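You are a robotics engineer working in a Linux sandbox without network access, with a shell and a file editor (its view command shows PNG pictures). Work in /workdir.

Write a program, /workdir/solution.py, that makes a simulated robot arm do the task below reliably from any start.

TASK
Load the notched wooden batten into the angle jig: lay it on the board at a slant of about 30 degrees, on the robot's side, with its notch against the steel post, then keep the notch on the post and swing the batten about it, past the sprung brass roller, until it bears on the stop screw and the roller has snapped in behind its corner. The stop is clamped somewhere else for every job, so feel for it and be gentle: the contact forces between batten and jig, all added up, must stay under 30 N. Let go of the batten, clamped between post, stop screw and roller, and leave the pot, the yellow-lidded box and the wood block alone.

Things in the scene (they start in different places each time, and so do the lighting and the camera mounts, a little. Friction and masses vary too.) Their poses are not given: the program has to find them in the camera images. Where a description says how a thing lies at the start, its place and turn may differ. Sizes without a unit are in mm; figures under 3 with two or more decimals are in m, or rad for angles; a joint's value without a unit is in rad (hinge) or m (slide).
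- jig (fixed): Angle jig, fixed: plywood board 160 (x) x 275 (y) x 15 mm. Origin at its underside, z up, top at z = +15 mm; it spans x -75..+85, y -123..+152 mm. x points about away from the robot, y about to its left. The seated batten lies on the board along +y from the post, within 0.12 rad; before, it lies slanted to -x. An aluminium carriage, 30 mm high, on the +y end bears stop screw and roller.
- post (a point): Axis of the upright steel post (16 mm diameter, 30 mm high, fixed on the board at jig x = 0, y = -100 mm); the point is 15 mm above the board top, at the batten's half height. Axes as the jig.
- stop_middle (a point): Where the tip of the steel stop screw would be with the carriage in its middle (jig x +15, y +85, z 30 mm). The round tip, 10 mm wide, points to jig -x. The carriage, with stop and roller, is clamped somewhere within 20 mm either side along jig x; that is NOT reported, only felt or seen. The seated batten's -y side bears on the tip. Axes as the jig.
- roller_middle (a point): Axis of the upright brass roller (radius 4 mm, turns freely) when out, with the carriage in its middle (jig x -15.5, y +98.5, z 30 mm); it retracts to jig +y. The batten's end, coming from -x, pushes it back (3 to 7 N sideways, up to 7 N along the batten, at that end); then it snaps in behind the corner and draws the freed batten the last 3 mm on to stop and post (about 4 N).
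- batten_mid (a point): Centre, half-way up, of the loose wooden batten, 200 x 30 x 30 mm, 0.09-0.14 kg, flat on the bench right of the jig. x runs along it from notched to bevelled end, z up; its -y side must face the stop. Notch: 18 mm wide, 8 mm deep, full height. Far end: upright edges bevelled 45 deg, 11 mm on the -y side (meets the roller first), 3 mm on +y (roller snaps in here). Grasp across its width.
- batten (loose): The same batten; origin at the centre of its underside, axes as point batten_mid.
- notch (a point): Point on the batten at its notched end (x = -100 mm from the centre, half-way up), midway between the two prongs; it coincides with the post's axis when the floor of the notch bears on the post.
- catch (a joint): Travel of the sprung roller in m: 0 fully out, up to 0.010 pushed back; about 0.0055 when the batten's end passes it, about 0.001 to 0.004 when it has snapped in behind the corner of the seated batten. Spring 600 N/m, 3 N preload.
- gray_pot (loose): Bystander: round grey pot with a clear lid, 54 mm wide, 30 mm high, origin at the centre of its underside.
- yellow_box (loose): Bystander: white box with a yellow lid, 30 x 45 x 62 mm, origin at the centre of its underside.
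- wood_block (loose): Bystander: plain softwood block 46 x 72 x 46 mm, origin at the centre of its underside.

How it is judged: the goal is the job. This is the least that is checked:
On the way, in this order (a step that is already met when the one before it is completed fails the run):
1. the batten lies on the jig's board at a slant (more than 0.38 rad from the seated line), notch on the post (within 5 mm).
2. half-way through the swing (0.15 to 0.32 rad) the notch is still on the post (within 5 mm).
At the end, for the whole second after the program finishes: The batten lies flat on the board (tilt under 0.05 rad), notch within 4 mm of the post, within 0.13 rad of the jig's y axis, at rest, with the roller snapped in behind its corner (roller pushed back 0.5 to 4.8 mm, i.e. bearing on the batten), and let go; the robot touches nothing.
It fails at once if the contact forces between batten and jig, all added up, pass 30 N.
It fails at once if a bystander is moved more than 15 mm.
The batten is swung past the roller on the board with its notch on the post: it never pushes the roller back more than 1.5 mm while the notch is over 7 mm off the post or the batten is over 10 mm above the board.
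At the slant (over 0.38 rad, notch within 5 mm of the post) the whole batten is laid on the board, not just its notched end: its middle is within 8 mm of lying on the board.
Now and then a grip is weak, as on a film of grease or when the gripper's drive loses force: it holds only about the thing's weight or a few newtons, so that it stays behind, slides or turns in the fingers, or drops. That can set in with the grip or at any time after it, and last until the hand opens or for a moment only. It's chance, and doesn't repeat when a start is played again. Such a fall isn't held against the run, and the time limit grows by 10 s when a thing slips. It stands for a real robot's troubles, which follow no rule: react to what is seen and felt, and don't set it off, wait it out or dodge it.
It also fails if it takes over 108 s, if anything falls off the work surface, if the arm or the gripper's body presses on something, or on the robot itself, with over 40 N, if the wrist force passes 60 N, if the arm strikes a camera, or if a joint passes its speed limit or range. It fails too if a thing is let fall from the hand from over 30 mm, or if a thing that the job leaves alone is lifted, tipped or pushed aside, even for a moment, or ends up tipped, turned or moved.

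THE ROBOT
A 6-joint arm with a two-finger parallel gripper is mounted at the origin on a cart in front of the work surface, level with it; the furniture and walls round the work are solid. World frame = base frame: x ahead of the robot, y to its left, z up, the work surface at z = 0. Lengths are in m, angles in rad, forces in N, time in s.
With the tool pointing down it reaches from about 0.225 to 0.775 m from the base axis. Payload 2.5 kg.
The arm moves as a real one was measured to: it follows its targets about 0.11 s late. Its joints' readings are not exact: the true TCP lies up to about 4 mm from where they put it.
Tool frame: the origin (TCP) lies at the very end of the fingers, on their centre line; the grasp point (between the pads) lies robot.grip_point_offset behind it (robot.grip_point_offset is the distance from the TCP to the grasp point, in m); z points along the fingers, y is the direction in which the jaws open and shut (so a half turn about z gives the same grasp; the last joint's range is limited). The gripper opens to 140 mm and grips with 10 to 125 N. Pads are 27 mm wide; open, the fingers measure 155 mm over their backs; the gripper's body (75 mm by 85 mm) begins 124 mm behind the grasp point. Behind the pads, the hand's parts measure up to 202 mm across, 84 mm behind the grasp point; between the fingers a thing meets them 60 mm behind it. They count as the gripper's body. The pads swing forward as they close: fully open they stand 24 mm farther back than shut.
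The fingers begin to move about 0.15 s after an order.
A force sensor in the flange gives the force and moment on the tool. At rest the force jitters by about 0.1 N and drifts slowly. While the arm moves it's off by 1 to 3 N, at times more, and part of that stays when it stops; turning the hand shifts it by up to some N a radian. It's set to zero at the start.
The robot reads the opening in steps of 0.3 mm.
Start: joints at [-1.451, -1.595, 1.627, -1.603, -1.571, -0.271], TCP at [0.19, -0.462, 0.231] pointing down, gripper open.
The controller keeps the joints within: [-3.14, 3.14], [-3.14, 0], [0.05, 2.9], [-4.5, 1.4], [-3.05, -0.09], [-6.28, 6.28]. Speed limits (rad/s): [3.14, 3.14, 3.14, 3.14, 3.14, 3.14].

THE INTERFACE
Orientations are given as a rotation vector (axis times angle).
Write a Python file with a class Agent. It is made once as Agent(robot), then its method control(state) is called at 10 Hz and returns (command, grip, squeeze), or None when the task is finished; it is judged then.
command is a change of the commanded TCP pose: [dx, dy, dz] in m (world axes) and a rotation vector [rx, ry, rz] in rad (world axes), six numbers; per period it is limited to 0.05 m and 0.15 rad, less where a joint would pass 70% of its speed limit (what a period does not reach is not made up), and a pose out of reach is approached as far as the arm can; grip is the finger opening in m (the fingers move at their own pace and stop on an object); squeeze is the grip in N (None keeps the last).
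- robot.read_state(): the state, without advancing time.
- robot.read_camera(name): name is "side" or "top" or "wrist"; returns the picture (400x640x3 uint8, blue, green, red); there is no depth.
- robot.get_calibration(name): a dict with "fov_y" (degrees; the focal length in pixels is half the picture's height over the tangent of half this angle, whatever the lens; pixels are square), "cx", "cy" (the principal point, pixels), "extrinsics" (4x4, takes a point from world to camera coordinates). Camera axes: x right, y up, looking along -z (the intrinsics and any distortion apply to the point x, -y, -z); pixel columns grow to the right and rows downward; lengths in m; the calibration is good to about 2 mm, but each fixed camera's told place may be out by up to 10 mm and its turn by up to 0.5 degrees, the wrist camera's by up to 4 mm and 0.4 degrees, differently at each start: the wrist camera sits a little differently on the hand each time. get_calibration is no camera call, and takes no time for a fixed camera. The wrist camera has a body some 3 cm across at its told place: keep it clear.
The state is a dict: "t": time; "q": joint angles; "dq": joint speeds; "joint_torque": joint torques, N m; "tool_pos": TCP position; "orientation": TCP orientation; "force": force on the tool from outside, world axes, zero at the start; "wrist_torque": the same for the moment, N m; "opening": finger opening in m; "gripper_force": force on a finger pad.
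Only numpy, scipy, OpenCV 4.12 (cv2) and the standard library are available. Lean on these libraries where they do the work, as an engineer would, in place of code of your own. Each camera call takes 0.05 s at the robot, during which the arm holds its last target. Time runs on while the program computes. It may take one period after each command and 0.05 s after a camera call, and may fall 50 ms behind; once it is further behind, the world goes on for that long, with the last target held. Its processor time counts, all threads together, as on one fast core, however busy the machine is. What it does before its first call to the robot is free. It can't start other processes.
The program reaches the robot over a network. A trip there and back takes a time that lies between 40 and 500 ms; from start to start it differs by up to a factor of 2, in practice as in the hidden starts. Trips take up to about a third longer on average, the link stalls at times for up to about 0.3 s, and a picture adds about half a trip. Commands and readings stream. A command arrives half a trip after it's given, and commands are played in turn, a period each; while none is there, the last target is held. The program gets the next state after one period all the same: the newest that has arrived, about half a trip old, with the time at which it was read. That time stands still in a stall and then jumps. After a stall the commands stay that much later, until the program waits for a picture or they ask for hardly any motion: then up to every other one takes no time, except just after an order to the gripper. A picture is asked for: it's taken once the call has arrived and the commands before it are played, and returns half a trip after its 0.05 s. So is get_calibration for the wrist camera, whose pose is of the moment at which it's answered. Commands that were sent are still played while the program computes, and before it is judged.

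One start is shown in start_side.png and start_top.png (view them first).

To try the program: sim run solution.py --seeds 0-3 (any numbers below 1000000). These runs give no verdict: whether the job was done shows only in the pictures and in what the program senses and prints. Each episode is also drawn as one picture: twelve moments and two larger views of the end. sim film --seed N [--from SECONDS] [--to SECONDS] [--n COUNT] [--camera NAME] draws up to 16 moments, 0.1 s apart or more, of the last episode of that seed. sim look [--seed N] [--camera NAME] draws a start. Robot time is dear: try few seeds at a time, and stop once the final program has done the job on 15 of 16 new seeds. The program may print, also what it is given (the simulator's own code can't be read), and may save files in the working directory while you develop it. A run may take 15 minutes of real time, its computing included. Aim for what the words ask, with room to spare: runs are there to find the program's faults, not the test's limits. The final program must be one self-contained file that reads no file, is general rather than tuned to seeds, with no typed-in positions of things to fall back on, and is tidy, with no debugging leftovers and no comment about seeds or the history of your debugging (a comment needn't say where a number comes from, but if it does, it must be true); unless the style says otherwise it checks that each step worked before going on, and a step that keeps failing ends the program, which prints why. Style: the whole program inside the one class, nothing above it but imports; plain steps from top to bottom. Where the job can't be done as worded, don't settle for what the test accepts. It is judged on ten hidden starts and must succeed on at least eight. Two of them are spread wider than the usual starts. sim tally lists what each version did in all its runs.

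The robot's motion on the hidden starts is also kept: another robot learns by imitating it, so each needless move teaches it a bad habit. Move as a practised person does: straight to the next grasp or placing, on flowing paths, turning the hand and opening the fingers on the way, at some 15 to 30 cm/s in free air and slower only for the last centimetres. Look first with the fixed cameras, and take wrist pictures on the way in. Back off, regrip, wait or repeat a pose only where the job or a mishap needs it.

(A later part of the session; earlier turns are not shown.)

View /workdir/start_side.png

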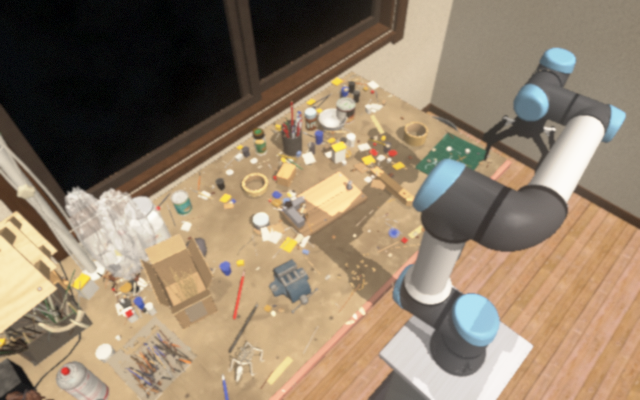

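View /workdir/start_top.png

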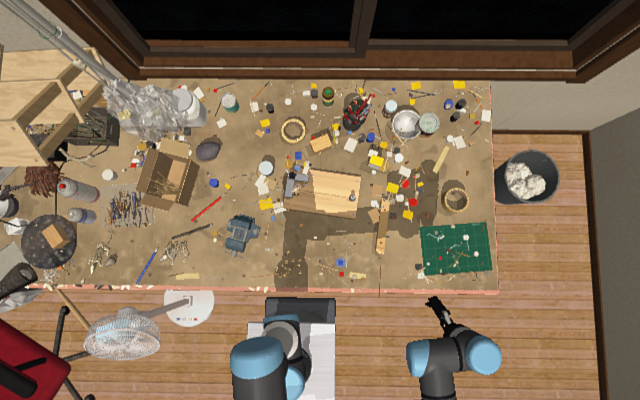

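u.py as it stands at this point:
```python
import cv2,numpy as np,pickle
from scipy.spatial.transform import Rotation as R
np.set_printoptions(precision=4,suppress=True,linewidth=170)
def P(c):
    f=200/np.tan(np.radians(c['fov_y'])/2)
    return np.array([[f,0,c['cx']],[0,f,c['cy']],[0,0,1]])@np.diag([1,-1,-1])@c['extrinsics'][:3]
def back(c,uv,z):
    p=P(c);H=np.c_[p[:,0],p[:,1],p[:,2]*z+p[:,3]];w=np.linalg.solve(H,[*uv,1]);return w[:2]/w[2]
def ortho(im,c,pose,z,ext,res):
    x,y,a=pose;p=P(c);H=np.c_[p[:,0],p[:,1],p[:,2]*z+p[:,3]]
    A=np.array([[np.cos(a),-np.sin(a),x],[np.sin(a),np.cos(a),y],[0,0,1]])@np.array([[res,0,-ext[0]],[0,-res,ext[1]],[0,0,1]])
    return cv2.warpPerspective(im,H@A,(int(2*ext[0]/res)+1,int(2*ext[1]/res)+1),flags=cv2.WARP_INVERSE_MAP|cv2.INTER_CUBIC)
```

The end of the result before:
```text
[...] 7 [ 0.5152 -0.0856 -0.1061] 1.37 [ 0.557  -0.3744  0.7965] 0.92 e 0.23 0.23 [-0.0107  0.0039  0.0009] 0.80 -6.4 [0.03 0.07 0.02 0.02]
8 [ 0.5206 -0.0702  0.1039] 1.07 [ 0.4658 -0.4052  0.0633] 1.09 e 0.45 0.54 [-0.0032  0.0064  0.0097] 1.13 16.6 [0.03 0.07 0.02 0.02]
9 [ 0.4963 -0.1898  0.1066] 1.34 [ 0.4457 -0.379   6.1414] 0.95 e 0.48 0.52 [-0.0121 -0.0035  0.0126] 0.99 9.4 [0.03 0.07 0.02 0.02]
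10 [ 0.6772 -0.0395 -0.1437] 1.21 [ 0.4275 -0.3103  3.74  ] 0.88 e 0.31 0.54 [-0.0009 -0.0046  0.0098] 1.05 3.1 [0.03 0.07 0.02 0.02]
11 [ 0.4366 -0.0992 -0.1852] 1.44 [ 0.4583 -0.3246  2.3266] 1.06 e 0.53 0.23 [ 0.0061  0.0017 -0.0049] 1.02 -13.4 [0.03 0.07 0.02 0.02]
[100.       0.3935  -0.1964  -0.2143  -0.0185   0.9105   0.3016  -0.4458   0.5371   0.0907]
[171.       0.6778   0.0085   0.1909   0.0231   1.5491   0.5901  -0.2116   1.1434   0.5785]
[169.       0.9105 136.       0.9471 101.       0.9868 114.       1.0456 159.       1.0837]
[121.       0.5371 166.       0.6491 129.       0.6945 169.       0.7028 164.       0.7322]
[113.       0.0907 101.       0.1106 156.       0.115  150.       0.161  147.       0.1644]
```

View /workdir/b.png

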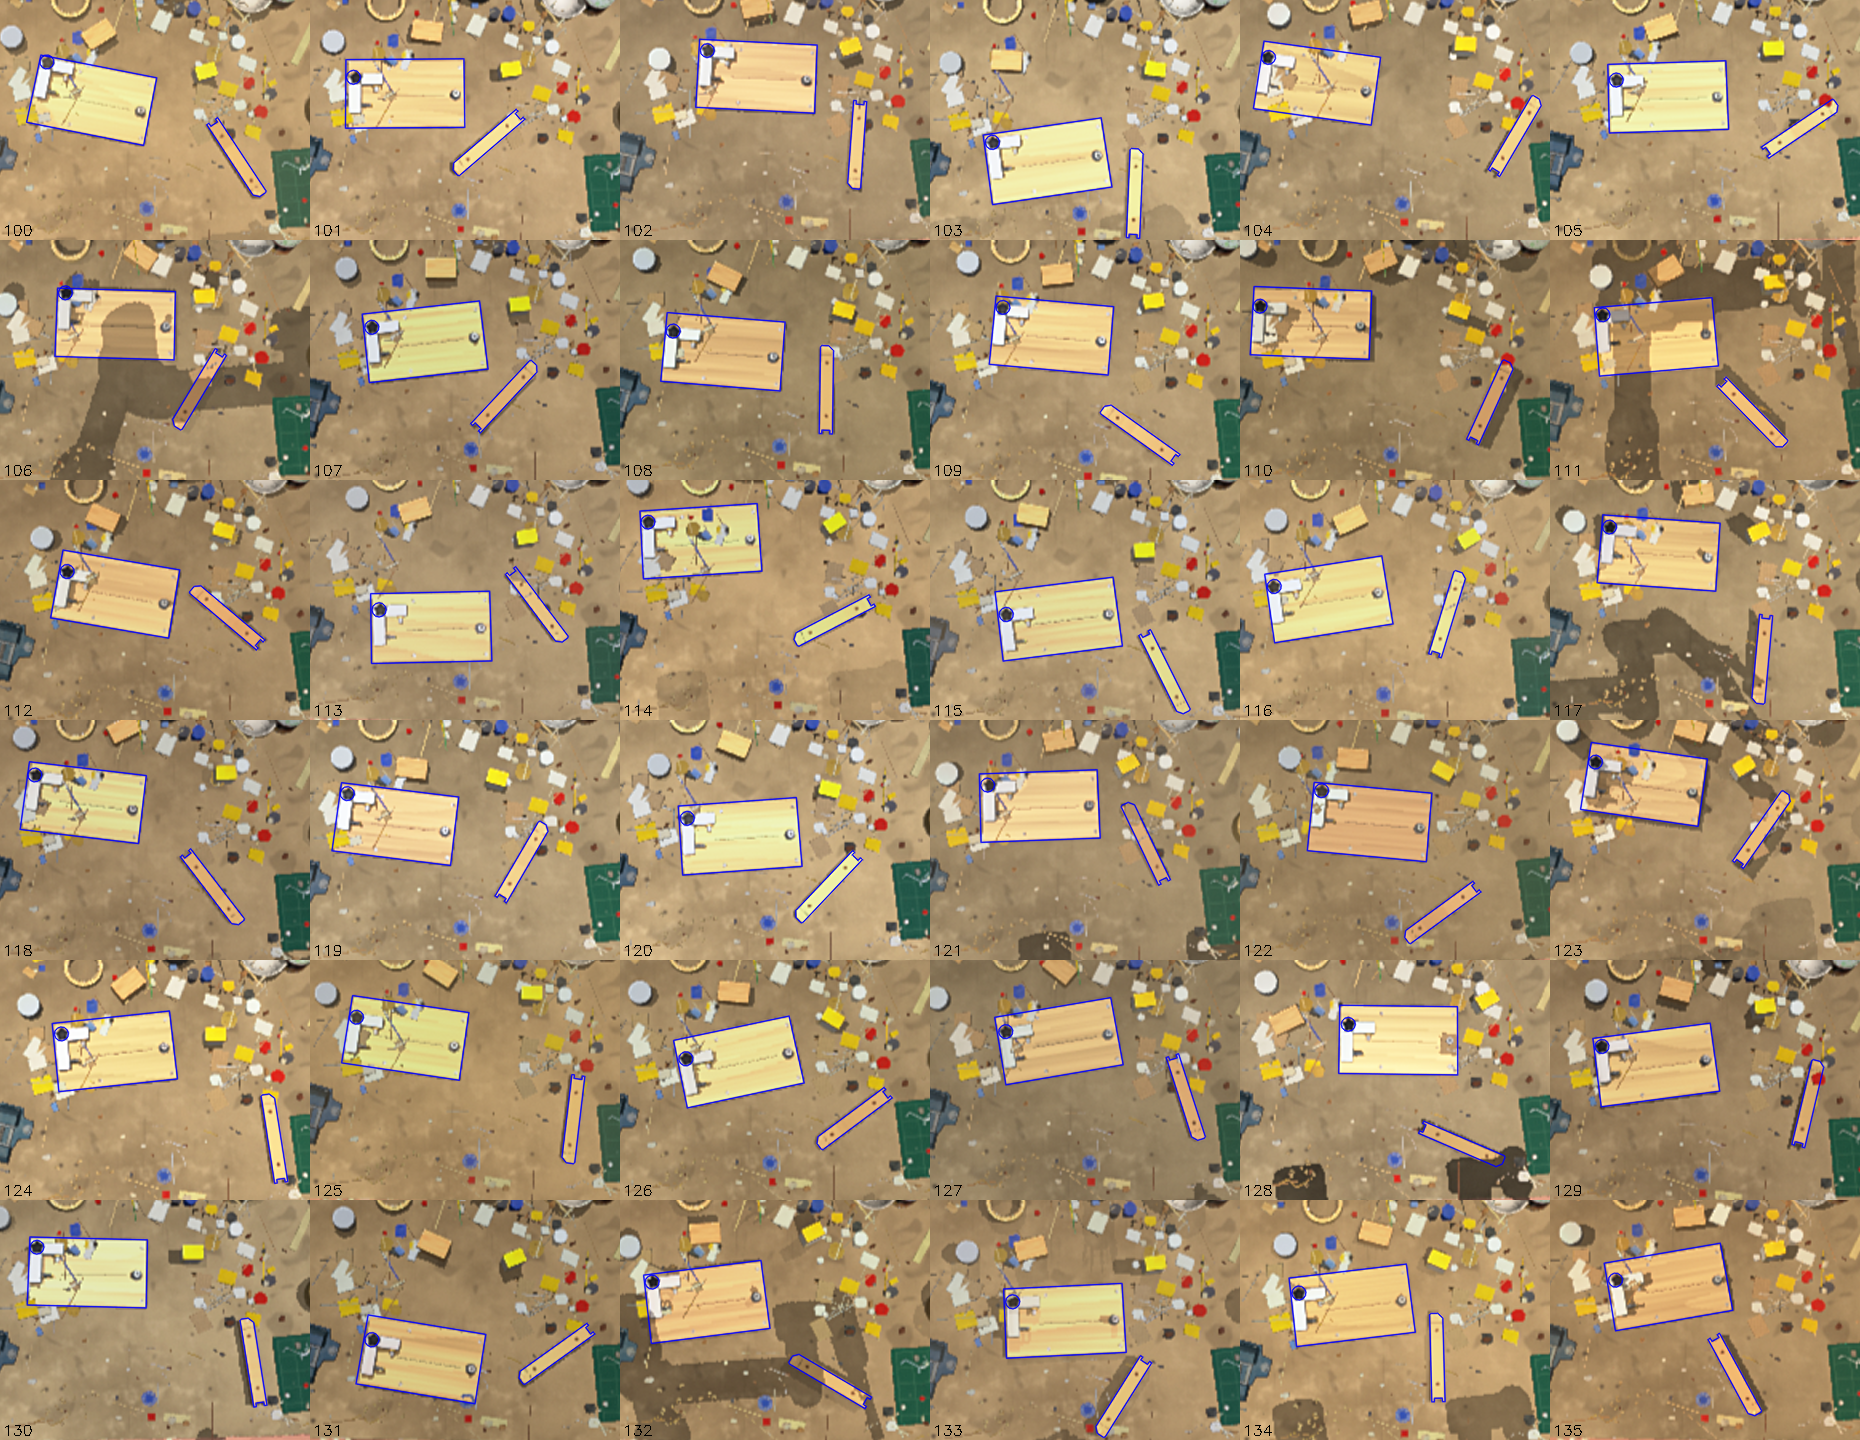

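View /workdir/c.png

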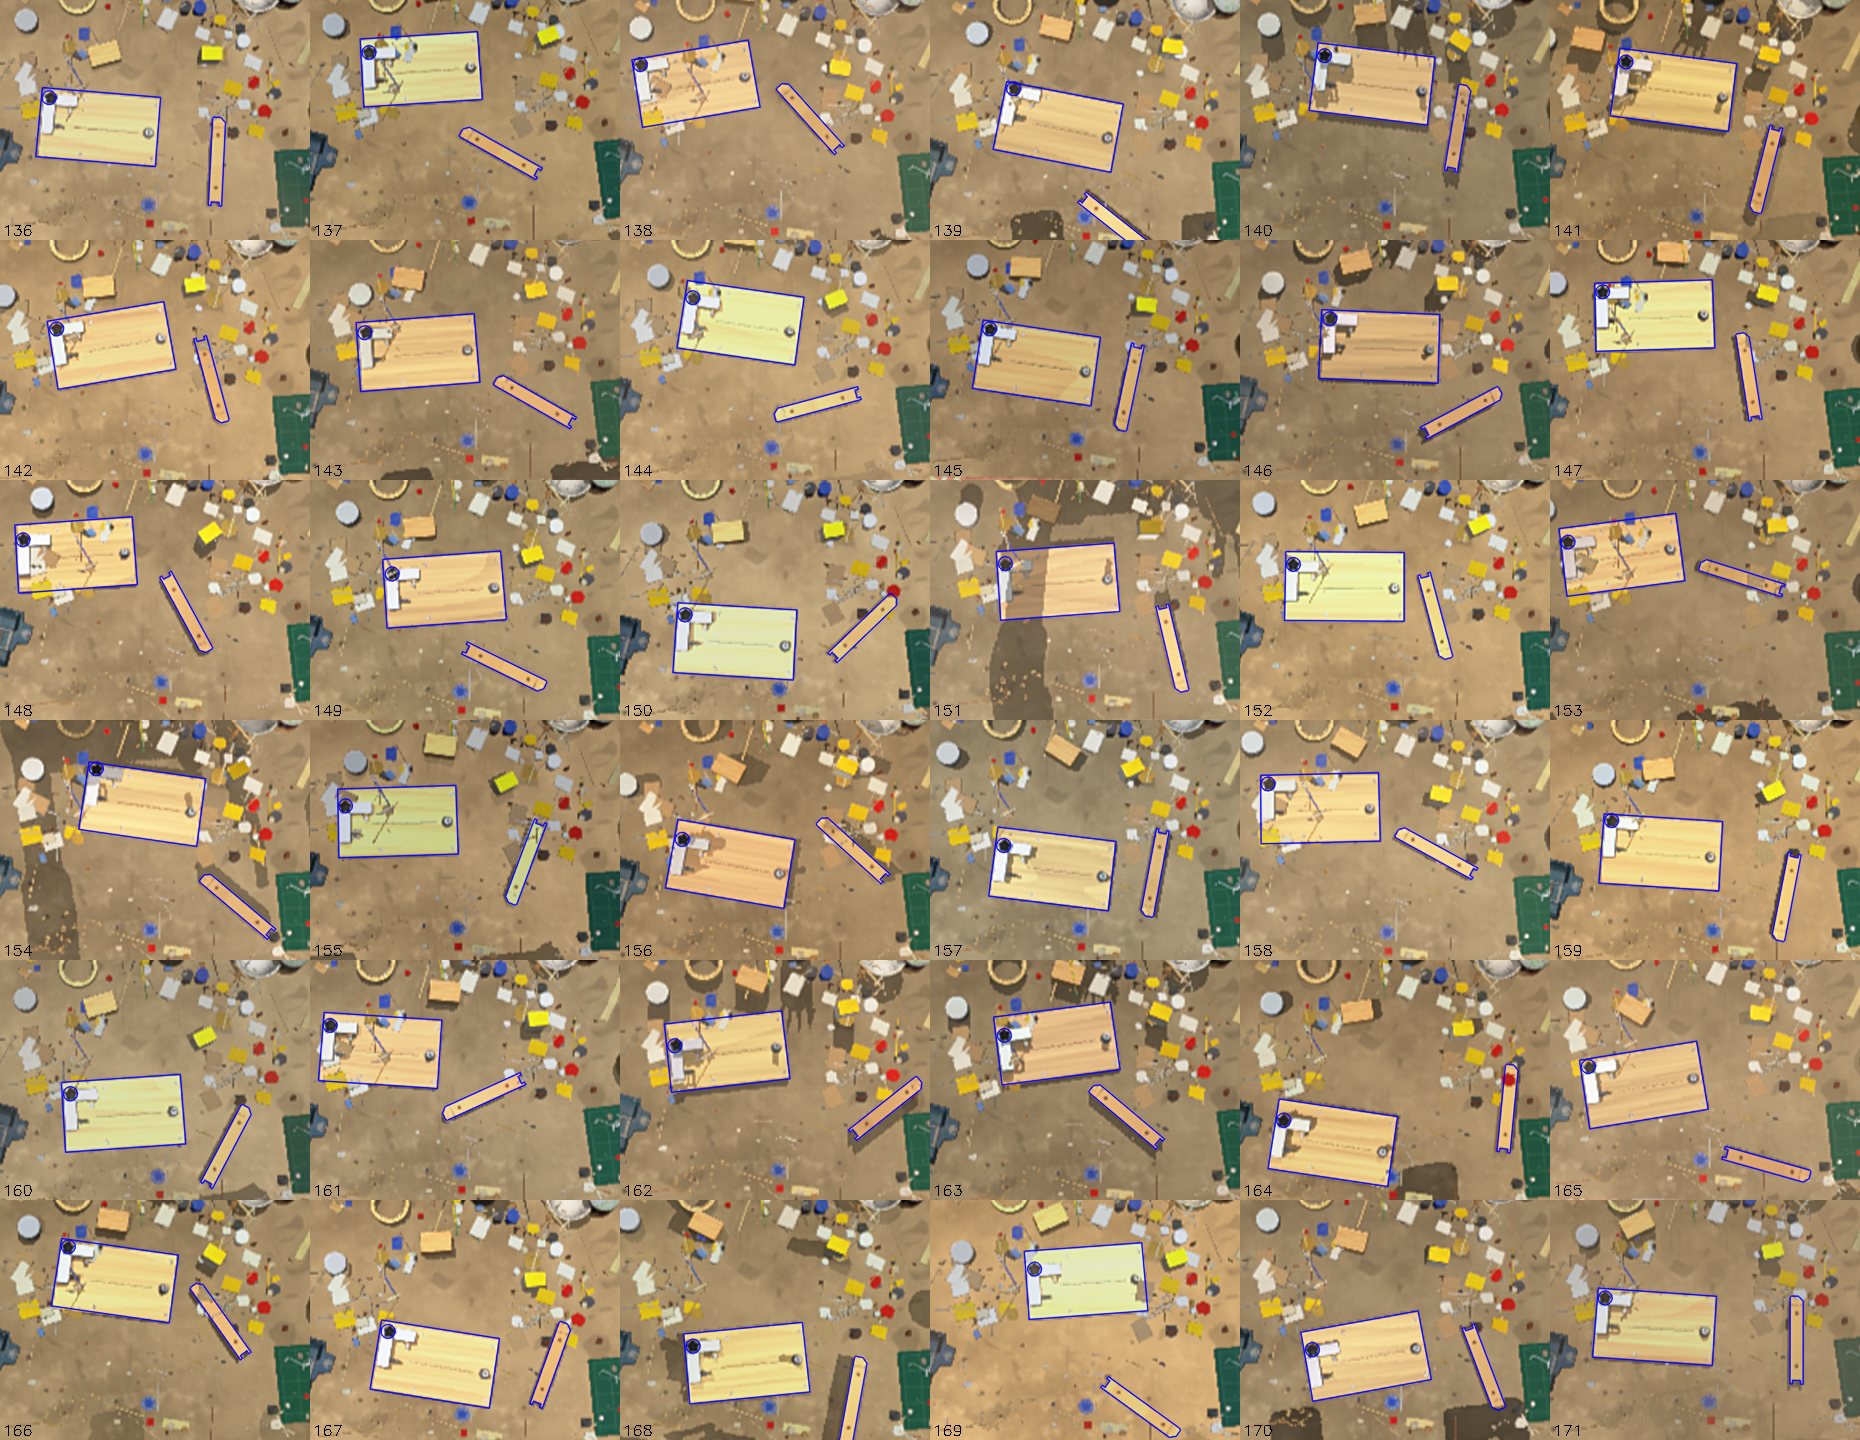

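```bash
cd /workdir; cat > exp.txt <<'E'
    def __init__(self, robot):
        self.robot=robot; self.steps=self.job(); self.log=[]; self.pics=[]; self.tag=''
        self.grip,self.squeeze=0.14,40
    def control(self,state):
        self.state=state
        out=next(self.steps,None)
        self.log.append((self.tag,state,self.cmd.copy()))
        if out is None:
            import pickle; pickle.dump((self.log,self.pics,self.info),open('/workdir/d/exp.pk','wb'))
        return out
    def step(self,target):
        d=np.array(target)-self.cmd; self.cmd=np.array(target,float)
        yield np.array([*d[:3],0,0,d[3]]),self.grip,self.squeeze
    def wait(self,n):
        for _ in range(n): yield from self.step(self.cmd)
    def glide(self,t,n):
        a=self.cmd.copy()
        for i in range(1,n+1): yield from self.step(a+(np.array(t)-a)*(1-np.cos(np.pi*i/n))/2)
    def look(self):
        yield from self.wait(2)
        im=self.robot.read_camera('wrist'); st=self.robot.read_state()
        v=self.make_view(im,self.eye@np.linalg.inv(self.tool_frame(st)),True)
        self.pics.append((self.tag,im,v['projection'],st)); return v
    def job(self):
        r=self.robot; st=self.state
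        T=self.tool_frame(st); self.cmd=np.array([*T[:3,3],np.arctan2(T[1,0],T[0,0])])
        top=self.make_view(r.read_camera('top'),self.projection(r.get_calibration('top')))
        im=r.read_camera('wrist'); self.eye=self.calibrate_wrist(im,r.get_calibration('wrist'),st)
        jig,sh,js=self.find_jig(top); self.info=dict(jig=jig,sh=sh)
        b,bs=self.find_batten(top,.03,self.BENCH_CENTRE,self.BENCH_HALF,.003)
        if self.notch_evidence(top,.03,b)<0: b[2]+=np.pi
        wrap=lambda a,n:n+(a-n+np.pi)%(2*np.pi)-np.pi
        py=jig[2]-np.pi/2+.524
        self.grip=.07
        yield from self.glide([*b[:2],.1,wrap(b[2]+np.pi,py)],30)
        v=yield from self.look()
        b2,s=self.find_batten(v,.03,b[:2],.03,.0015,b[2]); 
        if self.notch_evidence(v,.03,b2)<0: b2[2]+=np.pi
        print(b,b2,s); jig[:2]+=b2[:2]-b[:2]
        yield from self.glide([*b2[:2],.007,wrap(b2[2]+np.pi,py)],10)
        self.tag='close';self.grip=0.0
        yield from self.wait(12)
        v=yield from self.look()
        print('held',self.find_batten(v,.03,b2[:2],.02,.0015,b2[2]))
        self.tag='carry'
        yield from self.glide(self.cmd+[0,0,.07,0],8)
        post=self.place(jig,self.POST)[0]; u=lambda a:np.array([np.cos(a),np.sin(a)])
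        yield from self.glide([*(post-.125*u(py)),.062,py],30)
        v=yield from self.look()
        p2,s=self.find_post(v,post,.025);print('post',post,p2,s)
        h,s=self.find_batten(v,.085,self.cmd[:2],.02,.0015,py); print(h,self.cmd,s)
        if np.cos(h[2]-py)>0:h[2]+=np.pi
        n=self.place(h,[-.1,0])[0]-self.cmd[:2]; c,s_=u(py); n=np.array([c*n[0]+s_*n[1],-s_*n[0]+c*n[1]]);print('notch',n)
        at=lambda a,gap,z:np.array([*self.place([*p2,a],-n-[gap,0])[0],z,a])
        yield from self.glide(at(py,.012,.026),10)
        yield from self.wait(8)
        self.tag='down';f0=self.state['force'].copy()
        while self.state['force'][2]-f0[2]<3 and self.cmd[2]>.017: yield from self.step(self.cmd-[0,0,.00015,0])
        yield from self.wait(8)
        self.tag='up'
        while self.state['force'][2]-f0[2]>1.5 and self.cmd[2]<.026: yield from self.step(self.cmd+[0,0,.00005,0])
        z=self.cmd[2]
        v=yield from self.look(); print('post',self.find_post(v,p2,.01),self.find_batten(v,.045,self.cmd[:2],.02,.0015,py),self.cmd)
        self.tag='in'
        yield from self.glide(at(py,.003,z),10)
        g=.003
        while (self.state['force']-f0)[:2]@u(py)>-4 and g>-.003:
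            g-=.00012; yield from self.step(at(py,g,z))
        yield from self.wait(8)
        self.tag='out'
        while (self.state['force']-f0)[:2]@u(py)<-2 and g<.003:
            g+=.00005; yield from self.step(at(py,g,z))
        print('gap',g)
        v=yield from self.look(); print('post',self.find_post(v,p2,.01),self.find_batten(v,.045,self.cmd[:2],.02,.0015,py),self.cmd)
        seat=jig[2]-np.pi/2-sh/.185; a=py; t0=self.state['wrist_torque'][2]; self.info.update(seat=seat,n=n,post=p2)
        self.tag='swing'
        while a>seat-.04:
            a-=.01 if a>seat+.17 else .003 if a>seat+.03 else .001
            yield from self.step(at(a,g,z))
            if a<seat+.03 and abs(self.state['wrist_torque'][2]-t0)>.6 or np.linalg.norm(self.state['force']-f0)>16: break
        self.tag='end'
        yield from self.wait(8)
        v=yield from self.look(); print('post',self.find_post(v,p2,.01),self.find_batten(v,.045,self.cmd[:2],.02,.0015,a),self.cmd,seat)
        self.grip=.06
        yield from self.wait(8)
        yield from self.glide(self.cmd+[0,0,.09,0],10)
        v=yield from self.look(); print('post',self.find_post(v,p2,.01),self.find_batten(v,.045,self.cmd[:2],.02,.0015,a))
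E
cat head.txt exp.txt percep.txt > exp.py; sim run exp.py --seeds 2
cat > show.py <<'E'
from u import *
import sys
log,pics,info=pickle.load(open(sys.argv[1],'rb'));print(info)
for tag,s,c in log:
    if len(sys.argv)>2 and tag not in sys.argv[2:]: continue
    M=R.from_rotvec(s['orientation']).as_matrix();a=np.arctan2(M[1,0],M[0,0]);Z=R.from_euler('z',-a)
    print('%-6s%6.2f'%(tag,s['t']),'p',*['%6.1f'%v for v in s['tool_pos']*1000],'%6.3f'%a,'e',*['%5.2f'%v for v in Z.apply(c[:3]-s['tool_pos'])*1000],'%5.1f'%(((c[3]-a+3)%(2*np.pi)-3)*1000),'F',*['%5.1f'%v for v in Z.apply(s['force'])],'T',*['%5.2f'%v for v in Z.apply(s['wrist_torque'])],'%4.1f %4.1f'%(s['opening']*1000,s['gripper_force']))
ims=[p[1] for p in pics]
while len(ims)%3: ims.append(ims[0]*0)
cv2.imwrite('a.png',np.vstack([np.hstack(ims[i:i+3]) for i in range(0,len(ims),3)]))
E
python3 show.py d/exp.pk close down up in out
```

```bash
cd /workdir; python3 show.py d/exp.pk swing end
```

View /workdir/a.png

```text
seed 2: ran (44.63 s, 0.17 s of it while the program computed)
  peaks (forces smoothed over 0.04 s; joint_speed as a share of its limit): {'wrist_N': 13.0, 'joint_speed': 0.3}
  printed:
    [ 0.51595217 -0.33722476  3.37628495] [ 0.5078903  -0.33955906  3.38162698] 0.92971367
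    held (array([ 0.50724742, -0.34103969,  3.38605378]), np.float32(0.6641824))
    post [ 0.50985619 -0.19809696] [ 0.50904029 -0.19702867] 0.8381315469741821
    [ 0.46479082 -0.08141831  1.94052766] [ 0.4652773  -0.0813163   0.062      -1.20613695] 0.68297076
    notch [9.99205200e-02 1.63166488e-05]
    post (array([ 0.50934858, -0.19711424]), 0.8467444777488708) (array([ 0.46842876, -0.09238184,  1.94121984]), np.float32(0.6595187)) [ 0.46911071 -0.09247327  0.02315    -1.20613695]
    gap -0.0019599999999999978
    post (array([ 0.50910352, -0.19744358]), 0.7281008362770081) (array([ 0.47325494, -0.10521288,  1.94012273]), np.float32(0.69017994)) [ 0.47408928 -0.10551533  0.02315    -1.20613695]
    post (array([ 0.5099677 , -0.19789791]), 0.8649934530258179) (array([ 0.52682818, -0.09981663,  1.38903245]), np.float32(0.68748754)) [ 0.52861475 -0.10104375  0.02315    -1.77213695] -1.7671794661989983
    post (array([ 0.50914605, -0.197419  ]), 0.6824060082435608) (array([ 0.52661655, -0.1004464 ,  1.39074625]), np.float32(1.0871637))
seed 2 drawn, picture: /workdir/pics/film_26_2.png
1 run
{'jig': array([ 0.5257, -0.0994, -0.1593]), 'sh': np.float64(0.006852864777188992), 'seat': np.float64(-1.7671794661989983), 'n': array([0.0999, 0.    ]), 'post': array([ 0.509, -0.197])}
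close   5.54 p  510.2 -338.9   32.9  0.239 e -2.36 -0.05 -25.91   1.5 F  -1.3   1.6   0.4 T -0.00  0.02 -0.01 69.8  0.0
close   5.63 p  509.2 -339.2   22.2  0.239 e -1.36 -0.07 -15.23   0.9 F  -0.3   1.5   0.0 T -0.02  0.01 -0.01 69.8  0.0
close   5.70 p  508.6 -339.3   16.1  0.239 e -0.76 -0.12 -9.05   0.6 F   0.5   1.1   0.4 T -0.02  0.02  0.00 69.8  0.0
close   5.84 p  507.9 -339.4    8.5  0.240 e -0.07 -0.10 -1.48   0.1 F  -0.2   1.3   0.5 T -0.03  0.02  0.01 69.8  0.0
close   5.93 p  507.8 -339.5    7.2  0.240 e  0.04 -0.09 -0.17   0.0 F  -0.5   1.4   0.4 T -0.02  0.01 -0.01 69.8  0.0
close   6.05 p  507.9 -339.5    7.0  0.240 e  0.02 -0.02  0.00   0.0 F  -0.6   1.8   0.6 T -0.02  0.01 -0.00 45.4  0.0
close   6.14 p  508.1 -339.7    7.4  0.240 e -0.14  0.21 -0.36  -0.0 F   1.0   0.6   0.5 T -0.21 -0.28 -0.01 28.1 40.4
close   6.22 p  508.0 -339.7    7.2  0.240 e -0.10  0.15 -0.23  -0.0 F  -0.1   1.7   3.3 T  0.08  0.03  0.01 28.1 40.7
close   6.33 p  508.0 -339.7    7.2  0.240 e -0.10  0.15 -0.23  -0.0 F  -0.1   1.5   3.2 T  0.09  0.03 -0.00 28.1 40.7
close   6.42 p  508.0 -339.7    7.2  0.240 e -0.10  0.15 -0.24  -0.0 F  -0.2   1.4   3.1 T  0.09  0.03  0.00 28.1 40.7
close   6.54 p  508.0 -339.7    7.2  0.240 e -0.10  0.15 -0.24  -0.0 F  -0.0   1.5   3.2 T  0.08  0.03 -0.00 28.1 40.7
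close   6.63 p  508.0 -339.7    7.2  0.240 e -0.10  0.15 -0.24  -0.0 F  -0.2   1.7   3.0 T  0.08  0.03 -0.01 28.1 40.7
close   6.74 p  508.0 -339.7    7.2  0.240 e -0.10  0.15 -0.24  -0.0 F  -0.3   1.6   3.3 T  0.09  0.04  0.00 28.1 40.7
close   6.83 p  508.0 -339.7    7.2  0.240 e -0.10  0.15 -0.24  -0.0 F  -0.5   1.5   3.4 T  0.08  0.03 -0.01 28.1 40.7
down   13.43 p  469.0  -92.4   25.9 -1.206 e  0.07  0.07 -0.06   0.0 F   0.5  -0.3  -0.9 T -0.02 -0.01 -0.00 28.1 40.3
down   13.61 p  469.0  -92.4   25.9 -1.206 e  0.07  0.07 -0.22   0.0 F   0.3  -0.2  -1.3 T -0.01  0.00  0.01 28.1 40.3
down   13.69 p  469.0  -92.4   25.9 -1.206 e  0.07  0.07 -0.36   0.0 F   0.5  -0.3  -0.9 T -0.01  0.01  0.01 28.1 40.3
down   13.78 p  469.0  -92.4   25.9 -1.206 e  0.07  0.07 -0.51   0.0 F   0.2   0.2  -0.8 T -0.01  0.01 -0.00 28.1 40.3
down   13.88 p  469.0  -92.4   25.8 -1.206 e  0.06  0.06 -0.59   0.0 F   0.3   0.0  -1.1 T -0.02  0.00  0.01 28.1 40.3
down   13.99 p  469.0  -92.4   25.7 -1.206 e  0.07  0.06 -0.58   0.0 F   0.2   0.0  -1.0 T -0.01  0.01  0.01 28.1 40.3
down   14.08 p  469.0  -92.4   25.5 -1.206 e  0.06  0.07 -0.59   0.0 F   0.3  -0.2  -1.2 T  0.00  0.00  0.01 28.1 40.3
down   14.17 p  469.0  -92.4   25.4 -1.206 e  0.07  0.07 -0.61   0.0 F   0.6   0.1  -1.0 T -0.01  0.00  0.02 28.1 40.3
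down   14.23 p  469.0  -92.4   25.3 -1.206 e  0.07  0.06 -0.67   0.0 F   0.3   0.0  -0.9 T -0.01 -0.00  0.00 28.1 40.3
down   14.35 p  469.0  -92.4   25.1 -1.206 e  0.07  0.06 -0.64   0.0 F   0.3  -0.1  -1.0 T -0.01  0.01 -0.00 28.1 40.3
down   14.51 p  469.0  -92.4   24.9 -1.206 e  0.06  0.06 -0.56   0.0 F   0.3   0.1  -1.2 T -0.01 -0.00  0.01 28.1 40.3
down   14.61 p  469.0  -92.4   24.8 -1.206 e  0.07  0.06 -0.56   0.0 F   0.2   0.4  -0.9 T -0.02 -0.01  0.00 28.1 40.3
down   14.68 p  469.0  -92.4   24.6 -1.206 e  0.07  0.06 -0.60   0.0 F   0.4   0.3  -1.2 T -0.01 -0.01  0.01 28.1 40.3
down   14.73 p  469.0  -92.4   24.6 -1.206 e  0.07  0.07 -0.67   0.0 F   0.2   0.1  -1.0 T -0.02  0.00  0.01 28.1 40.3
down   14.90 p  469.0  -92.4   24.3 -1.206 e  0.07  0.06 -0.57   0.0 F   0.2   0.3  -1.0 T -0.00 -0.00 -0.00 28.1 40.3
down   14.95 p  469.0  -92.4   24.2 -1.206 e  0.07  0.07 -0.64   0.0 F   0.0   0.3  -1.1 T -0.01 -0.01  0.00 28.1 40.3
down   15.09 p  469.0  -92.4   24.0 -1.206 e  0.07  0.06 -0.58   0.0 F  -0.3  -0.3  -1.1 T -0.02 -0.00  0.01 28.1 40.3
down   15.19 p  469.0  -92.4   23.9 -1.206 e  0.07  0.06 -0.58   0.0 F   0.0  -0.2  -1.2 T -0.02 -0.01  0.00 28.1 40.3
down   15.27 p  469.0  -92.4   23.8 -1.206 e  0.07  0.06 -0.62   0.0 F   0.1  -0.0  -1.1 T -0.01  0.00 -0.00 28.1 40.3
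down   15.40 p  469.0  -92.4   23.6 -1.206 e  0.07  0.06 -0.58   0.0 F  -0.1   0.1  -0.7 T -0.02  0.01  0.00 28.1 40.3
down   15.47 p  469.0  -92.4   23.5 -1.206 e  0.06  0.06 -0.64   0.0 F   0.0   0.2  -0.6 T -0.03  0.00 -0.01 28.1 40.3
down   15.59 p  469.0  -92.4   23.3 -1.206 e  0.07  0.07 -0.60   0.0 F  -0.2   0.0  -0.6 T -0.02 -0.01 -0.00 28.1 40.3
down   15.70 p  469.0  -92.4   23.1 -1.206 e  0.07  0.07 -0.59   0.0 F  -0.0   0.2  -0.6 T -0.02  0.00 -0.01 28.1 40.3
down   15.79 p  469.0  -92.4   23.0 -1.206 e  0.07  0.06 -0.60   0.0 F  -0.3  -0.3   0.5 T -0.09  0.07  0.00 28.1 40.4
down   15.88 p  469.1  -92.5   23.0 -1.206 e  0.04  0.04 -0.57   0.0 F  -1.5  -1.4   3.0 T -0.42  0.37 -0.02 28.1 40.7
down   16.00 p  469.1  -92.5   22.9 -1.206 e  0.02  0.03 -0.52  -0.0 F  -2.8  -2.4   6.9 T -0.87  0.82 -0.03 28.1 41.1
down   16.10 p  469.1  -92.5   22.9 -1.206 e -0.02 -0.02 -0.49  -0.0 F  -3.2  -2.4   9.2 T -0.95  0.95 -0.04 28.1 41.2
down   16.18 p  469.2  -92.5   22.9 -1.206 e -0.06 -0.07 -0.48  -0.1 F  -3.9  -3.0  11.6 T -1.18  1.17 -0.05 28.1 41.5
down   16.30 p  469.2  -92.5   22.9 -1.206 e -0.08 -0.10 -0.46  -0.1 F  -3.9  -3.1  12.7 T -1.31  1.29 -0.05 28.1 41.6
down   16.40 p  469.2  -92.5   22.9 -1.206 e -0.08 -0.09 -0.46  -0.1 F  -4.0  -2.9  12.4 T -1.30  1.28 -0.04 28.1 41.6
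down   16.48 p  469.2  -92.5   22.9 -1.206 e -0.08 -0.09 -0.46  -0.1 F  -4.1  -3.2  12.7 T -1.31  1.29 -0.05 28.1 41.6
down   16.60 p  469.2  -92.5   22.9 -1.206 e -0.08 -0.09 -0.46  -0.1 F  -3.9  -3.2  12.6 T -1.30  1.29 -0.05 28.1 41.6
up     16.70 p  469.2  -92.5   22.9 -1.206 e -0.08 -0.09 -0.41  -0.1 F  -4.2  -2.9  12.7 T -1.31  1.29 -0.05 28.1 41.6
up     16.79 p  469.2  -92.5   22.9 -1.206 e -0.08 -0.10 -0.36  -0.1 F  -3.8  -2.9  12.4 T -1.31  1.29 -0.05 28.1 41.6
up     16.79 p  469.2  -92.5   22.9 -1.206 e -0.08 -0.10 -0.31  -0.1 F  -3.8  -2.9  12.4 T -1.31  1.29 -0.05 28.1 41.6
up     16.98 p  469.2  -92.5   22.9 -1.206 e -0.08 -0.09 -0.26  -0.1 F  -4.1  -3.1  12.3 T -1.31  1.29 -0.04 28.1 41.6
up     17.07 p  469.2  -92.5   22.9 -1.206 e -0.08 -0.09 -0.22  -0.1 F  -3.4  -2.9  11.8 T -1.23  1.20 -0.05 28.1 41.5
up     17.19 p  469.2  -92.5   22.9 -1.206 e -0.07 -0.09 -0.18  -0.1 F  -3.2  -2.6  10.6 T -1.08  1.07 -0.04 28.1 41.4
up     17.27 p  469.2  -92.5   22.9 -1.206 e -0.07 -0.08 -0.14  -0.1 F  -2.9  -2.4   9.4 T -0.98  0.96 -0.04 28.1 41.3
up     17.39 p  469.2  -92.5   22.9 -1.206 e -0.06 -0.07 -0.10  -0.0 F  -2.5  -2.0   8.3 T -0.83  0.83 -0.03 28.1 41.2
up     17.49 p  469.2  -92.5   22.9 -1.206 e -0.05 -0.07 -0.06  -0.0 F  -2.1  -1.6   7.1 T -0.71  0.72 -0.03 28.1 41.1
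up     17.58 p  469.2  -92.5   22.9 -1.206 e -0.05 -0.06 -0.02  -0.0 F  -1.8  -1.5   6.4 T -0.60  0.61 -0.03 28.1 41.0
up     17.70 p  469.2  -92.5   22.9 -1.206 e -0.05 -0.06  0.01  -0.0 F  -1.4  -1.0   4.6 T -0.46  0.48 -0.02 28.1 40.9
up     17.78 p  469.2  -92.5   22.9 -1.206 e -0.04 -0.06  0.05  -0.0 F  -1.2  -0.9   4.2 T -0.36  0.39 -0.01 28.1 40.8
up     17.88 p  469.2  -92.5   23.0 -1.206 e -0.04 -0.05  0.09  -0.0 F  -0.9  -0.5   3.1 T -0.25  0.28 -0.01 28.1 40.7
up     17.93 p  469.2  -92.5   23.0 -1.206 e -0.03 -0.06  0.13  -0.0 F  -0.8  -0.5   2.9 T -0.19  0.22 -0.01 28.1 40.6
up     18.07 p  469.2  -92.5   23.0 -1.206 e -0.02 -0.04  0.16  -0.0 F  -0.3  -0.0   1.5 T -0.05  0.10 -0.01 28.1 40.5
up     18.15 p  469.2  -92.5   23.0 -1.206 e -0.01 -0.04  0.15  -0.0 F  -0.3   0.1   0.5 T  0.02  0.03 -0.01 28.1 40.5
up     18.28 p  469.1  -92.5   23.0 -1.206 e -0.01 -0.01  0.13   0.0 F  -0.3   0.4   0.1 T  0.05 -0.04 -0.01 28.1 40.4
in     18.40 p  469.1  -92.5   23.0 -1.206 e  0.25  0.03  0.12   0.0 F  -0.3   0.3  -0.5 T  0.01 -0.02 -0.00 28.1 40.3
in     18.93 p  469.0  -92.4   23.1 -1.206 e  0.93  0.07  0.08   0.0 F  -0.1   0.0  -0.5 T -0.02 -0.00  0.00 28.1 40.3
in     18.97 p  469.0  -92.4   23.1 -1.206 e  1.92  0.07  0.08   0.0 F  -0.6   0.3  -0.7 T -0.02 -0.01 -0.01 28.1 40.3
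in     18.97 p  469.0  -92.4   23.1 -1.206 e  3.18  0.07  0.08   0.0 F  -0.6   0.3  -0.7 T -0.02 -0.01 -0.01 28.1 40.3
in     19.19 p  469.1  -92.6   23.1 -1.206 e  4.43  0.06  0.08  -0.0 F  -0.4   0.2  -0.7 T -0.01 -0.02 -0.02 28.1 40.3
in     19.27 p  469.1  -92.6   23.1 -1.206 e  5.76  0.07  0.08   0.0 F  -0.4   0.0  -0.6 T -0.03 -0.01 -0.01 28.1 40.3
in     19.40 p  469.3  -93.1   23.1 -1.206 e  6.52  0.06  0.08  -0.0 F  -0.2   0.2  -0.7 T -0.01  0.01 -0.00 28.1 40.3
in     19.52 p  469.7  -94.1   23.1 -1.206 e  6.40  0.06  0.08  -0.0 F  -0.3   0.3  -1.1 T -0.02  0.00 -0.01 28.1 40.3
in     19.63 p  470.1  -95.4   23.1 -1.206 e  5.72  0.06  0.08  -0.0 F  -0.1  -0.2  -0.9 T -0.01 -0.00 -0.01 28.1 40.3
in     19.72 p  470.5  -96.4   23.1 -1.206 e  4.82  0.06  0.08  -0.0 F   0.5  -0.2  -1.0 T -0.02  0.00  0.00 28.1 40.3
in     19.80 p  471.0  -97.5   23.1 -1.206 e  3.79  0.06  0.08  -0.0 F  -0.1  -0.1  -0.9 T -0.01 -0.02 -0.01 28.1 40.3
in     19.90 p  471.4  -98.7   23.1 -1.206 e  2.62  0.06  0.08   0.0 F  -0.4  -0.2  -1.6 T -0.00 -0.01 -0.01 28.1 40.3
in     20.01 p  471.8  -99.8   23.1 -1.206 e  1.59  0.07  0.08   0.0 F   0.1  -0.1  -1.9 T -0.00 -0.02 -0.01 28.1 40.3
in     20.12 p  472.1 -100.5   23.1 -1.206 e  0.94  0.07  0.09   0.0 F   0.0   0.0  -1.5 T -0.00 -0.02 -0.00 28.1 40.3
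in     20.23 p  472.2 -100.9   23.1 -1.206 e  0.64  0.06  0.09   0.0 F  -0.4   0.2  -2.0 T  0.01 -0.01  0.01 28.1 40.3
in     20.30 p  472.3 -101.0   23.1 -1.206 e  0.61  0.07  0.09   0.0 F  -0.1  -0.5  -1.8 T  0.00 -0.00  0.00 28.1 40.3
in     20.43 p  472.4 -101.2   23.1 -1.206 e  0.55  0.06  0.08   0.0 F  -0.0  -0.3  -1.7 T -0.01 -0.00 -0.00 28.1 40.3
in     20.52 p  472.4 -101.3   23.1 -1.206 e  0.57  0.07  0.09   0.0 F   0.1  -0.5  -1.9 T -0.00  0.00  0.01 28.1 40.3
in     20.63 p  472.4 -101.4   23.1 -1.206 e  0.56  0.07  0.09  -0.0 F  -0.3  -0.4  -1.6 T -0.00 -0.01 -0.00 28.1 40.3
in     20.72 p  472.5 -101.5   23.1 -1.206 e  0.57  0.06  0.08   0.0 F  -0.1  -0.0  -2.0 T -0.00 -0.00 -0.00 28.1 40.3
in     20.82 p  472.5 -101.6   23.1 -1.206 e  0.57  0.06  0.09   0.0 F  -0.3  -0.6  -1.6 T  0.00  0.00  0.02 28.1 40.3
in     20.92 p  472.6 -101.7   23.1 -1.206 e  0.59  0.06  0.09   0.0 F   0.0  -0.2  -1.9 T -0.01 -0.01 -0.00 28.1 40.3
in     21.02 p  472.6 -101.8   23.1 -1.206 e  0.62  0.06  0.09  -0.0 F  -0.3   0.0  -1.9 T  0.00 -0.01 -0.01 28.1 40.3
in     21.10 p  472.6 -101.9   23.1 -1.206 e  0.66  0.07  0.09  -0.0 F  -0.4   0.3  -1.9 T -0.00  0.00 -0.01 28.1 40.3
in     21.23 p  472.7 -102.0   23.1 -1.206 e  0.61  0.07  0.09   0.0 F  -0.6  -0.2  -1.9 T -0.00 -0.01 -0.00 28.1 40.3
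in     21.32 p  472.7 -102.1   23.1 -1.206 e  0.63  0.06  0.08  -0.0 F  -0.2  -0.2  -1.7 T -0.00 -0.01 -0.01 28.1 40.3
in     21.44 p  472.8 -102.2   23.1 -1.206 e  0.60  0.06  0.08   0.0 F  -0.1  -0.1  -2.3 T -0.01 -0.00 -0.01 28.1 40.3
in     21.51 p  472.8 -102.3   23.1 -1.206 e  0.64  0.06  0.09  -0.0 F  -0.3  -0.1  -2.0 T -0.01 -0.00  0.01 28.1 40.3
in     21.61 p  472.8 -102.4   23.1 -1.206 e  0.64  0.06  0.08   0.0 F  -0.3  -0.1  -2.0 T -0.01 -0.00  0.00 28.1 40.3
in     21.69 p  472.9 -102.5   23.1 -1.206 e  0.66  0.06  0.08   0.0 F  -0.2  -0.0  -1.8 T  0.00 -0.01 -0.01 28.1 40.3
in     21.82 p  472.9 -102.7   23.1 -1.206 e  0.63  0.06  0.09  -0.0 F   0.2  -0.0  -1.7 T -0.01 -0.01 -0.01 28.1 40.3
in     21.91 p  473.0 -102.8   23.1 -1.206 e  0.64  0.07  0.08   0.0 F   0.2  -0.2  -2.0 T -0.01  0.00  0.00 28.1 40.3
in     22.02 p  473.0 -102.9   23.1 -1.206 e  0.62  0.06  0.08   0.0 F   0.4  -0.4  -1.6 T  0.01  0.00  0.01 28.1 40.3
in     22.12 p  473.1 -103.0   23.1 -1.206 e  0.62  0.07  0.09   0.0 F   0.1   0.1  -1.5 T -0.01 -0.00 -0.00 28.1 40.3
in     22.23 p  473.1 -103.1   23.1 -1.206 e  0.62  0.06  0.08   0.0 F   0.3   0.3  -1.6 T -0.00 -0.00 -0.00 28.1 40.3
in     22.34 p  473.2 -103.3   23.1 -1.206 e  0.60  0.06  0.08   0.0 F   0.5   0.2  -1.6 T -0.01 -0.01  0.01 28.1 40.3
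in     22.43 p  473.2 -103.4   23.1 -1.206 e  0.62  0.06  0.09   0.0 F   0.3  -0.3  -1.8 T  0.00  0.00  0.00 28.1 40.3
in     22.51 p  473.2 -103.4   23.1 -1.206 e  0.64  0.07  0.09   0.0 F   0.3  -0.3  -1.4 T  0.00 -0.01  0.01 28.1 40.3
in     22.62 p  473.3 -103.6   23.1 -1.206 e  0.63  0.06  0.09  -0.0 F   0.7  -0.2  -1.7 T -0.01 -0.01  0.01 28.1 40.3
in     22.71 p  473.3 -103.7   23.1 -1.206 e  0.64  0.07  0.09   0.0 F   0.4  -0.4  -1.5 T -0.01  0.00  0.01 28.1 40.3
in     22.83 p  473.4 -103.8   23.1 -1.206 e  0.61  0.06  0.08   0.0 F   0.1  -0.6  -1.7 T -0.01 -0.00  0.00 28.1 40.3
in     22.93 p  473.4 -103.9   23.1 -1.206 e  0.62  0.06  0.08  -0.0 F   0.4  -0.2  -1.7 T -0.01  0.00  0.01 28.1 40.3
in     23.02 p  473.4 -104.0   23.1 -1.206 e  0.63  0.07  0.09   0.0 F   0.2  -0.0  -1.2 T -0.00 -0.01  0.01 28.1 40.3
in     23.09 p  473.5 -104.1   23.1 -1.206 e  0.66  0.07  0.09   0.0 F   0.4  -0.1  -1.4 T -0.00 -0.01  0.00 28.1 40.3
in     23.22 p  473.5 -104.2   23.1 -1.206 e  0.64  0.06  0.09  -0.0 F   0.1  -0.1  -1.1 T -0.01  0.00  0.02 28.1 40.3
in     23.32 p  473.6 -104.4   23.1 -1.206 e  0.62  0.07  0.09   0.0 F   0.3  -0.3  -1.4 T -0.01  0.00  0.00 28.1 40.3
in     23.43 p  473.6 -104.5   23.1 -1.206 e  0.61  0.07  0.09   0.0 F   0.3  -0.3  -1.3 T -0.01 -0.01 -0.00 28.1 40.3
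in     23.54 p  473.7 -104.6   23.1 -1.206 e  0.60  0.06  0.08   0.0 F   0.3  -0.6  -1.0 T -0.02  0.01  0.00 28.1 40.3
in     23.62 p  473.7 -104.7   23.1 -1.206 e  0.62  0.06  0.08   0.0 F   0.2  -0.4  -1.2 T -0.01 -0.00 -0.00 28.1 40.3
in     23.72 p  473.7 -104.8   23.1 -1.206 e  0.63  0.07  0.09   0.0 F   0.2  -0.7  -0.8 T -0.01  0.00  0.00 28.1 40.3
in     23.81 p  473.8 -104.9   23.1 -1.206 e  0.64  0.06  0.09   0.0 F   0.3  -1.1  -0.8 T -0.00  0.01  0.01 28.1 40.3
in     23.92 p  473.8 -105.0   23.1 -1.206 e  0.63  0.06  0.08   0.0 F   0.3  -0.8  -0.6 T -0.02 -0.00  0.01 28.1 40.3
in     24.02 p  473.9 -105.1   23.1 -1.206 e  0.62  0.06  0.08   0.0 F  -0.1  -0.8  -0.9 T -0.01 -0.01  0.01 28.1 40.3
in     24.14 p  473.9 -105.3   23.1 -1.206 e  0.60  0.06  0.08   0.0 F  -0.1  -0.2  -0.5 T -0.02  0.07 -0.01 28.1 40.3
in     24.21 p  473.9 -105.3   23.1 -1.206 e  0.69  0.07  0.10  -0.0 F  -0.7  -0.4  -0.4 T -0.04  0.23 -0.01 28.1 40.3
in     24.31 p  474.0 -105.3   23.0 -1.206 e  0.78  0.06  0.12  -0.1 F  -1.2  -0.5  -0.2 T -0.06  0.47 -0.01 28.1 40.4
in     24.43 p  474.0 -105.4   23.0 -1.206 e  0.87  0.06  0.13  -0.1 F  -2.3  -0.6   1.0 T -0.11  0.77  0.00 28.1 40.4
in     24.53 p  474.0 -105.4   23.0 -1.206 e  0.95  0.05  0.14  -0.1 F  -3.2  -0.8   1.8 T -0.20  1.09 -0.03 28.1 40.5
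in     24.62 p  474.0 -105.4   23.0 -1.206 e  0.93  0.05  0.15  -0.2 F  -3.9  -0.6   2.5 T -0.24  1.35 -0.02 28.1 40.5
in     24.73 p  474.0 -105.4   23.0 -1.206 e  0.91  0.04  0.16  -0.2 F  -4.7  -1.2   2.9 T -0.32  1.67 -0.03 28.1 40.6
in     24.83 p  474.0 -105.5   23.0 -1.206 e  0.88  0.03  0.16  -0.3 F  -5.8  -1.2   3.9 T -0.41  1.97 -0.05 28.1 40.7
in     24.91 p  474.0 -105.5   23.0 -1.206 e  0.86  0.03  0.16  -0.3 F  -6.8  -1.4   4.6 T -0.45  2.18 -0.03 28.1 40.8
in     25.03 p  474.0 -105.5   23.0 -1.206 e  0.84  0.03  0.17  -0.4 F  -6.6  -1.5   4.7 T -0.47  2.29 -0.03 28.1 40.8
in     25.06 p  474.0 -105.5   23.0 -1.206 e  0.84  0.03  0.16  -0.4 F  -6.6  -1.4   4.7 T -0.46  2.29 -0.02 28.1 40.8
in     25.22 p  474.0 -105.5   23.0 -1.206 e  0.84  0.03  0.17  -0.4 F  -6.8  -1.3   4.6 T -0.47  2.29 -0.03 28.1 40.8
in     25.33 p  474.0 -105.5   23.0 -1.206 e  0.84  0.03  0.17  -0.4 F  -6.4  -1.2   5.0 T -0.46  2.29 -0.02 28.1 40.8
out    25.44 p  474.0 -105.5   23.0 -1.206 e  0.79  0.03  0.17  -0.4 F  -6.9  -1.4   4.7 T -0.48  2.29 -0.02 28.1 40.8
out    25.52 p  474.0 -105.5   23.0 -1.206 e  0.74  0.03  0.17  -0.4 F  -6.7  -1.3   4.8 T -0.46  2.31 -0.03 28.1 40.8
out    25.59 p  474.0 -105.5   23.0 -1.206 e  0.69  0.03  0.17  -0.4 F  -6.7  -1.7   4.6 T -0.47  2.29 -0.03 28.1 40.8
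out    25.73 p  474.0 -105.5   23.0 -1.206 e  0.64  0.03  0.17  -0.4 F  -6.8  -1.4   4.5 T -0.47  2.29 -0.03 28.1 40.8
out    25.82 p  474.0 -105.5   23.0 -1.206 e  0.61  0.02  0.17  -0.4 F  -6.5  -1.6   4.3 T -0.43  2.23 -0.03 28.1 40.8
out    25.93 p  474.1 -105.4   23.0 -1.206 e  0.60  0.01  0.16  -0.4 F  -6.0  -1.0   4.2 T -0.37  2.13 -0.02 28.1 40.8
out    25.97 p  474.1 -105.4   23.0 -1.206 e  0.55  0.00  0.16  -0.4 F  -6.3  -1.3   4.1 T -0.35  2.11 -0.01 28.1 40.8
out    26.12 p  474.0 -105.4   23.0 -1.206 e  0.53 -0.00  0.16  -0.4 F  -5.4  -0.9   3.3 T -0.28  1.95 -0.00 28.1 40.7
out    26.20 p  474.0 -105.4   23.0 -1.206 e  0.48  0.00  0.16  -0.4 F  -5.1  -0.8   3.3 T -0.24  1.86 -0.00 28.1 40.7
out    26.31 p  474.0 -105.4   23.0 -1.206 e  0.45  0.00  0.16  -0.3 F  -4.5  -0.9   2.9 T -0.21  1.72  0.00 28.1 40.7
out    26.37 p  474.0 -105.4   23.0 -1.206 e  0.41  0.01  0.16  -0.3 F  -4.5  -0.8   2.3 T -0.19  1.65  0.00 28.1 40.7
out    26.53 p  474.0 -105.4   23.0 -1.206 e  0.37  0.01  0.16  -0.3 F  -4.0  -0.5   2.1 T -0.13  1.44  0.01 28.1 40.6
out    26.63 p  474.0 -105.3   23.0 -1.206 e  0.33  0.01  0.15  -0.3 F  -3.4  -0.6   1.8 T -0.09  1.32  0.01 28.1 40.6
out    26.72 p  474.0 -105.3   23.0 -1.206 e  0.30  0.01  0.15  -0.2 F  -2.8  -0.6   1.3 T -0.06  1.19  0.01 28.1 40.6
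out    26.82 p  474.0 -105.3   23.0 -1.206 e  0.27  0.01  0.15  -0.2 F  -2.4  -0.5   1.0 T -0.02  1.04  0.01 28.1 40.5
out    26.91 p  474.0 -105.3   23.0 -1.206 e  0.22  0.01  0.14  -0.2 F  -2.1  -0.3   1.1 T  0.00  0.94  0.02 28.1 40.5
out    27.02 p  474.0 -105.3   23.0 -1.206 e  0.24  0.01  0.15  -0.2 F  -1.5  -0.6   0.1 T  0.03  0.81  0.02 28.1 40.4
out    27.13 p  474.0 -105.3   23.0 -1.206 e  0.25  0.02  0.14  -0.2 F  -1.1  -0.2   0.1 T  0.06  0.68  0.03 28.1 40.4
```

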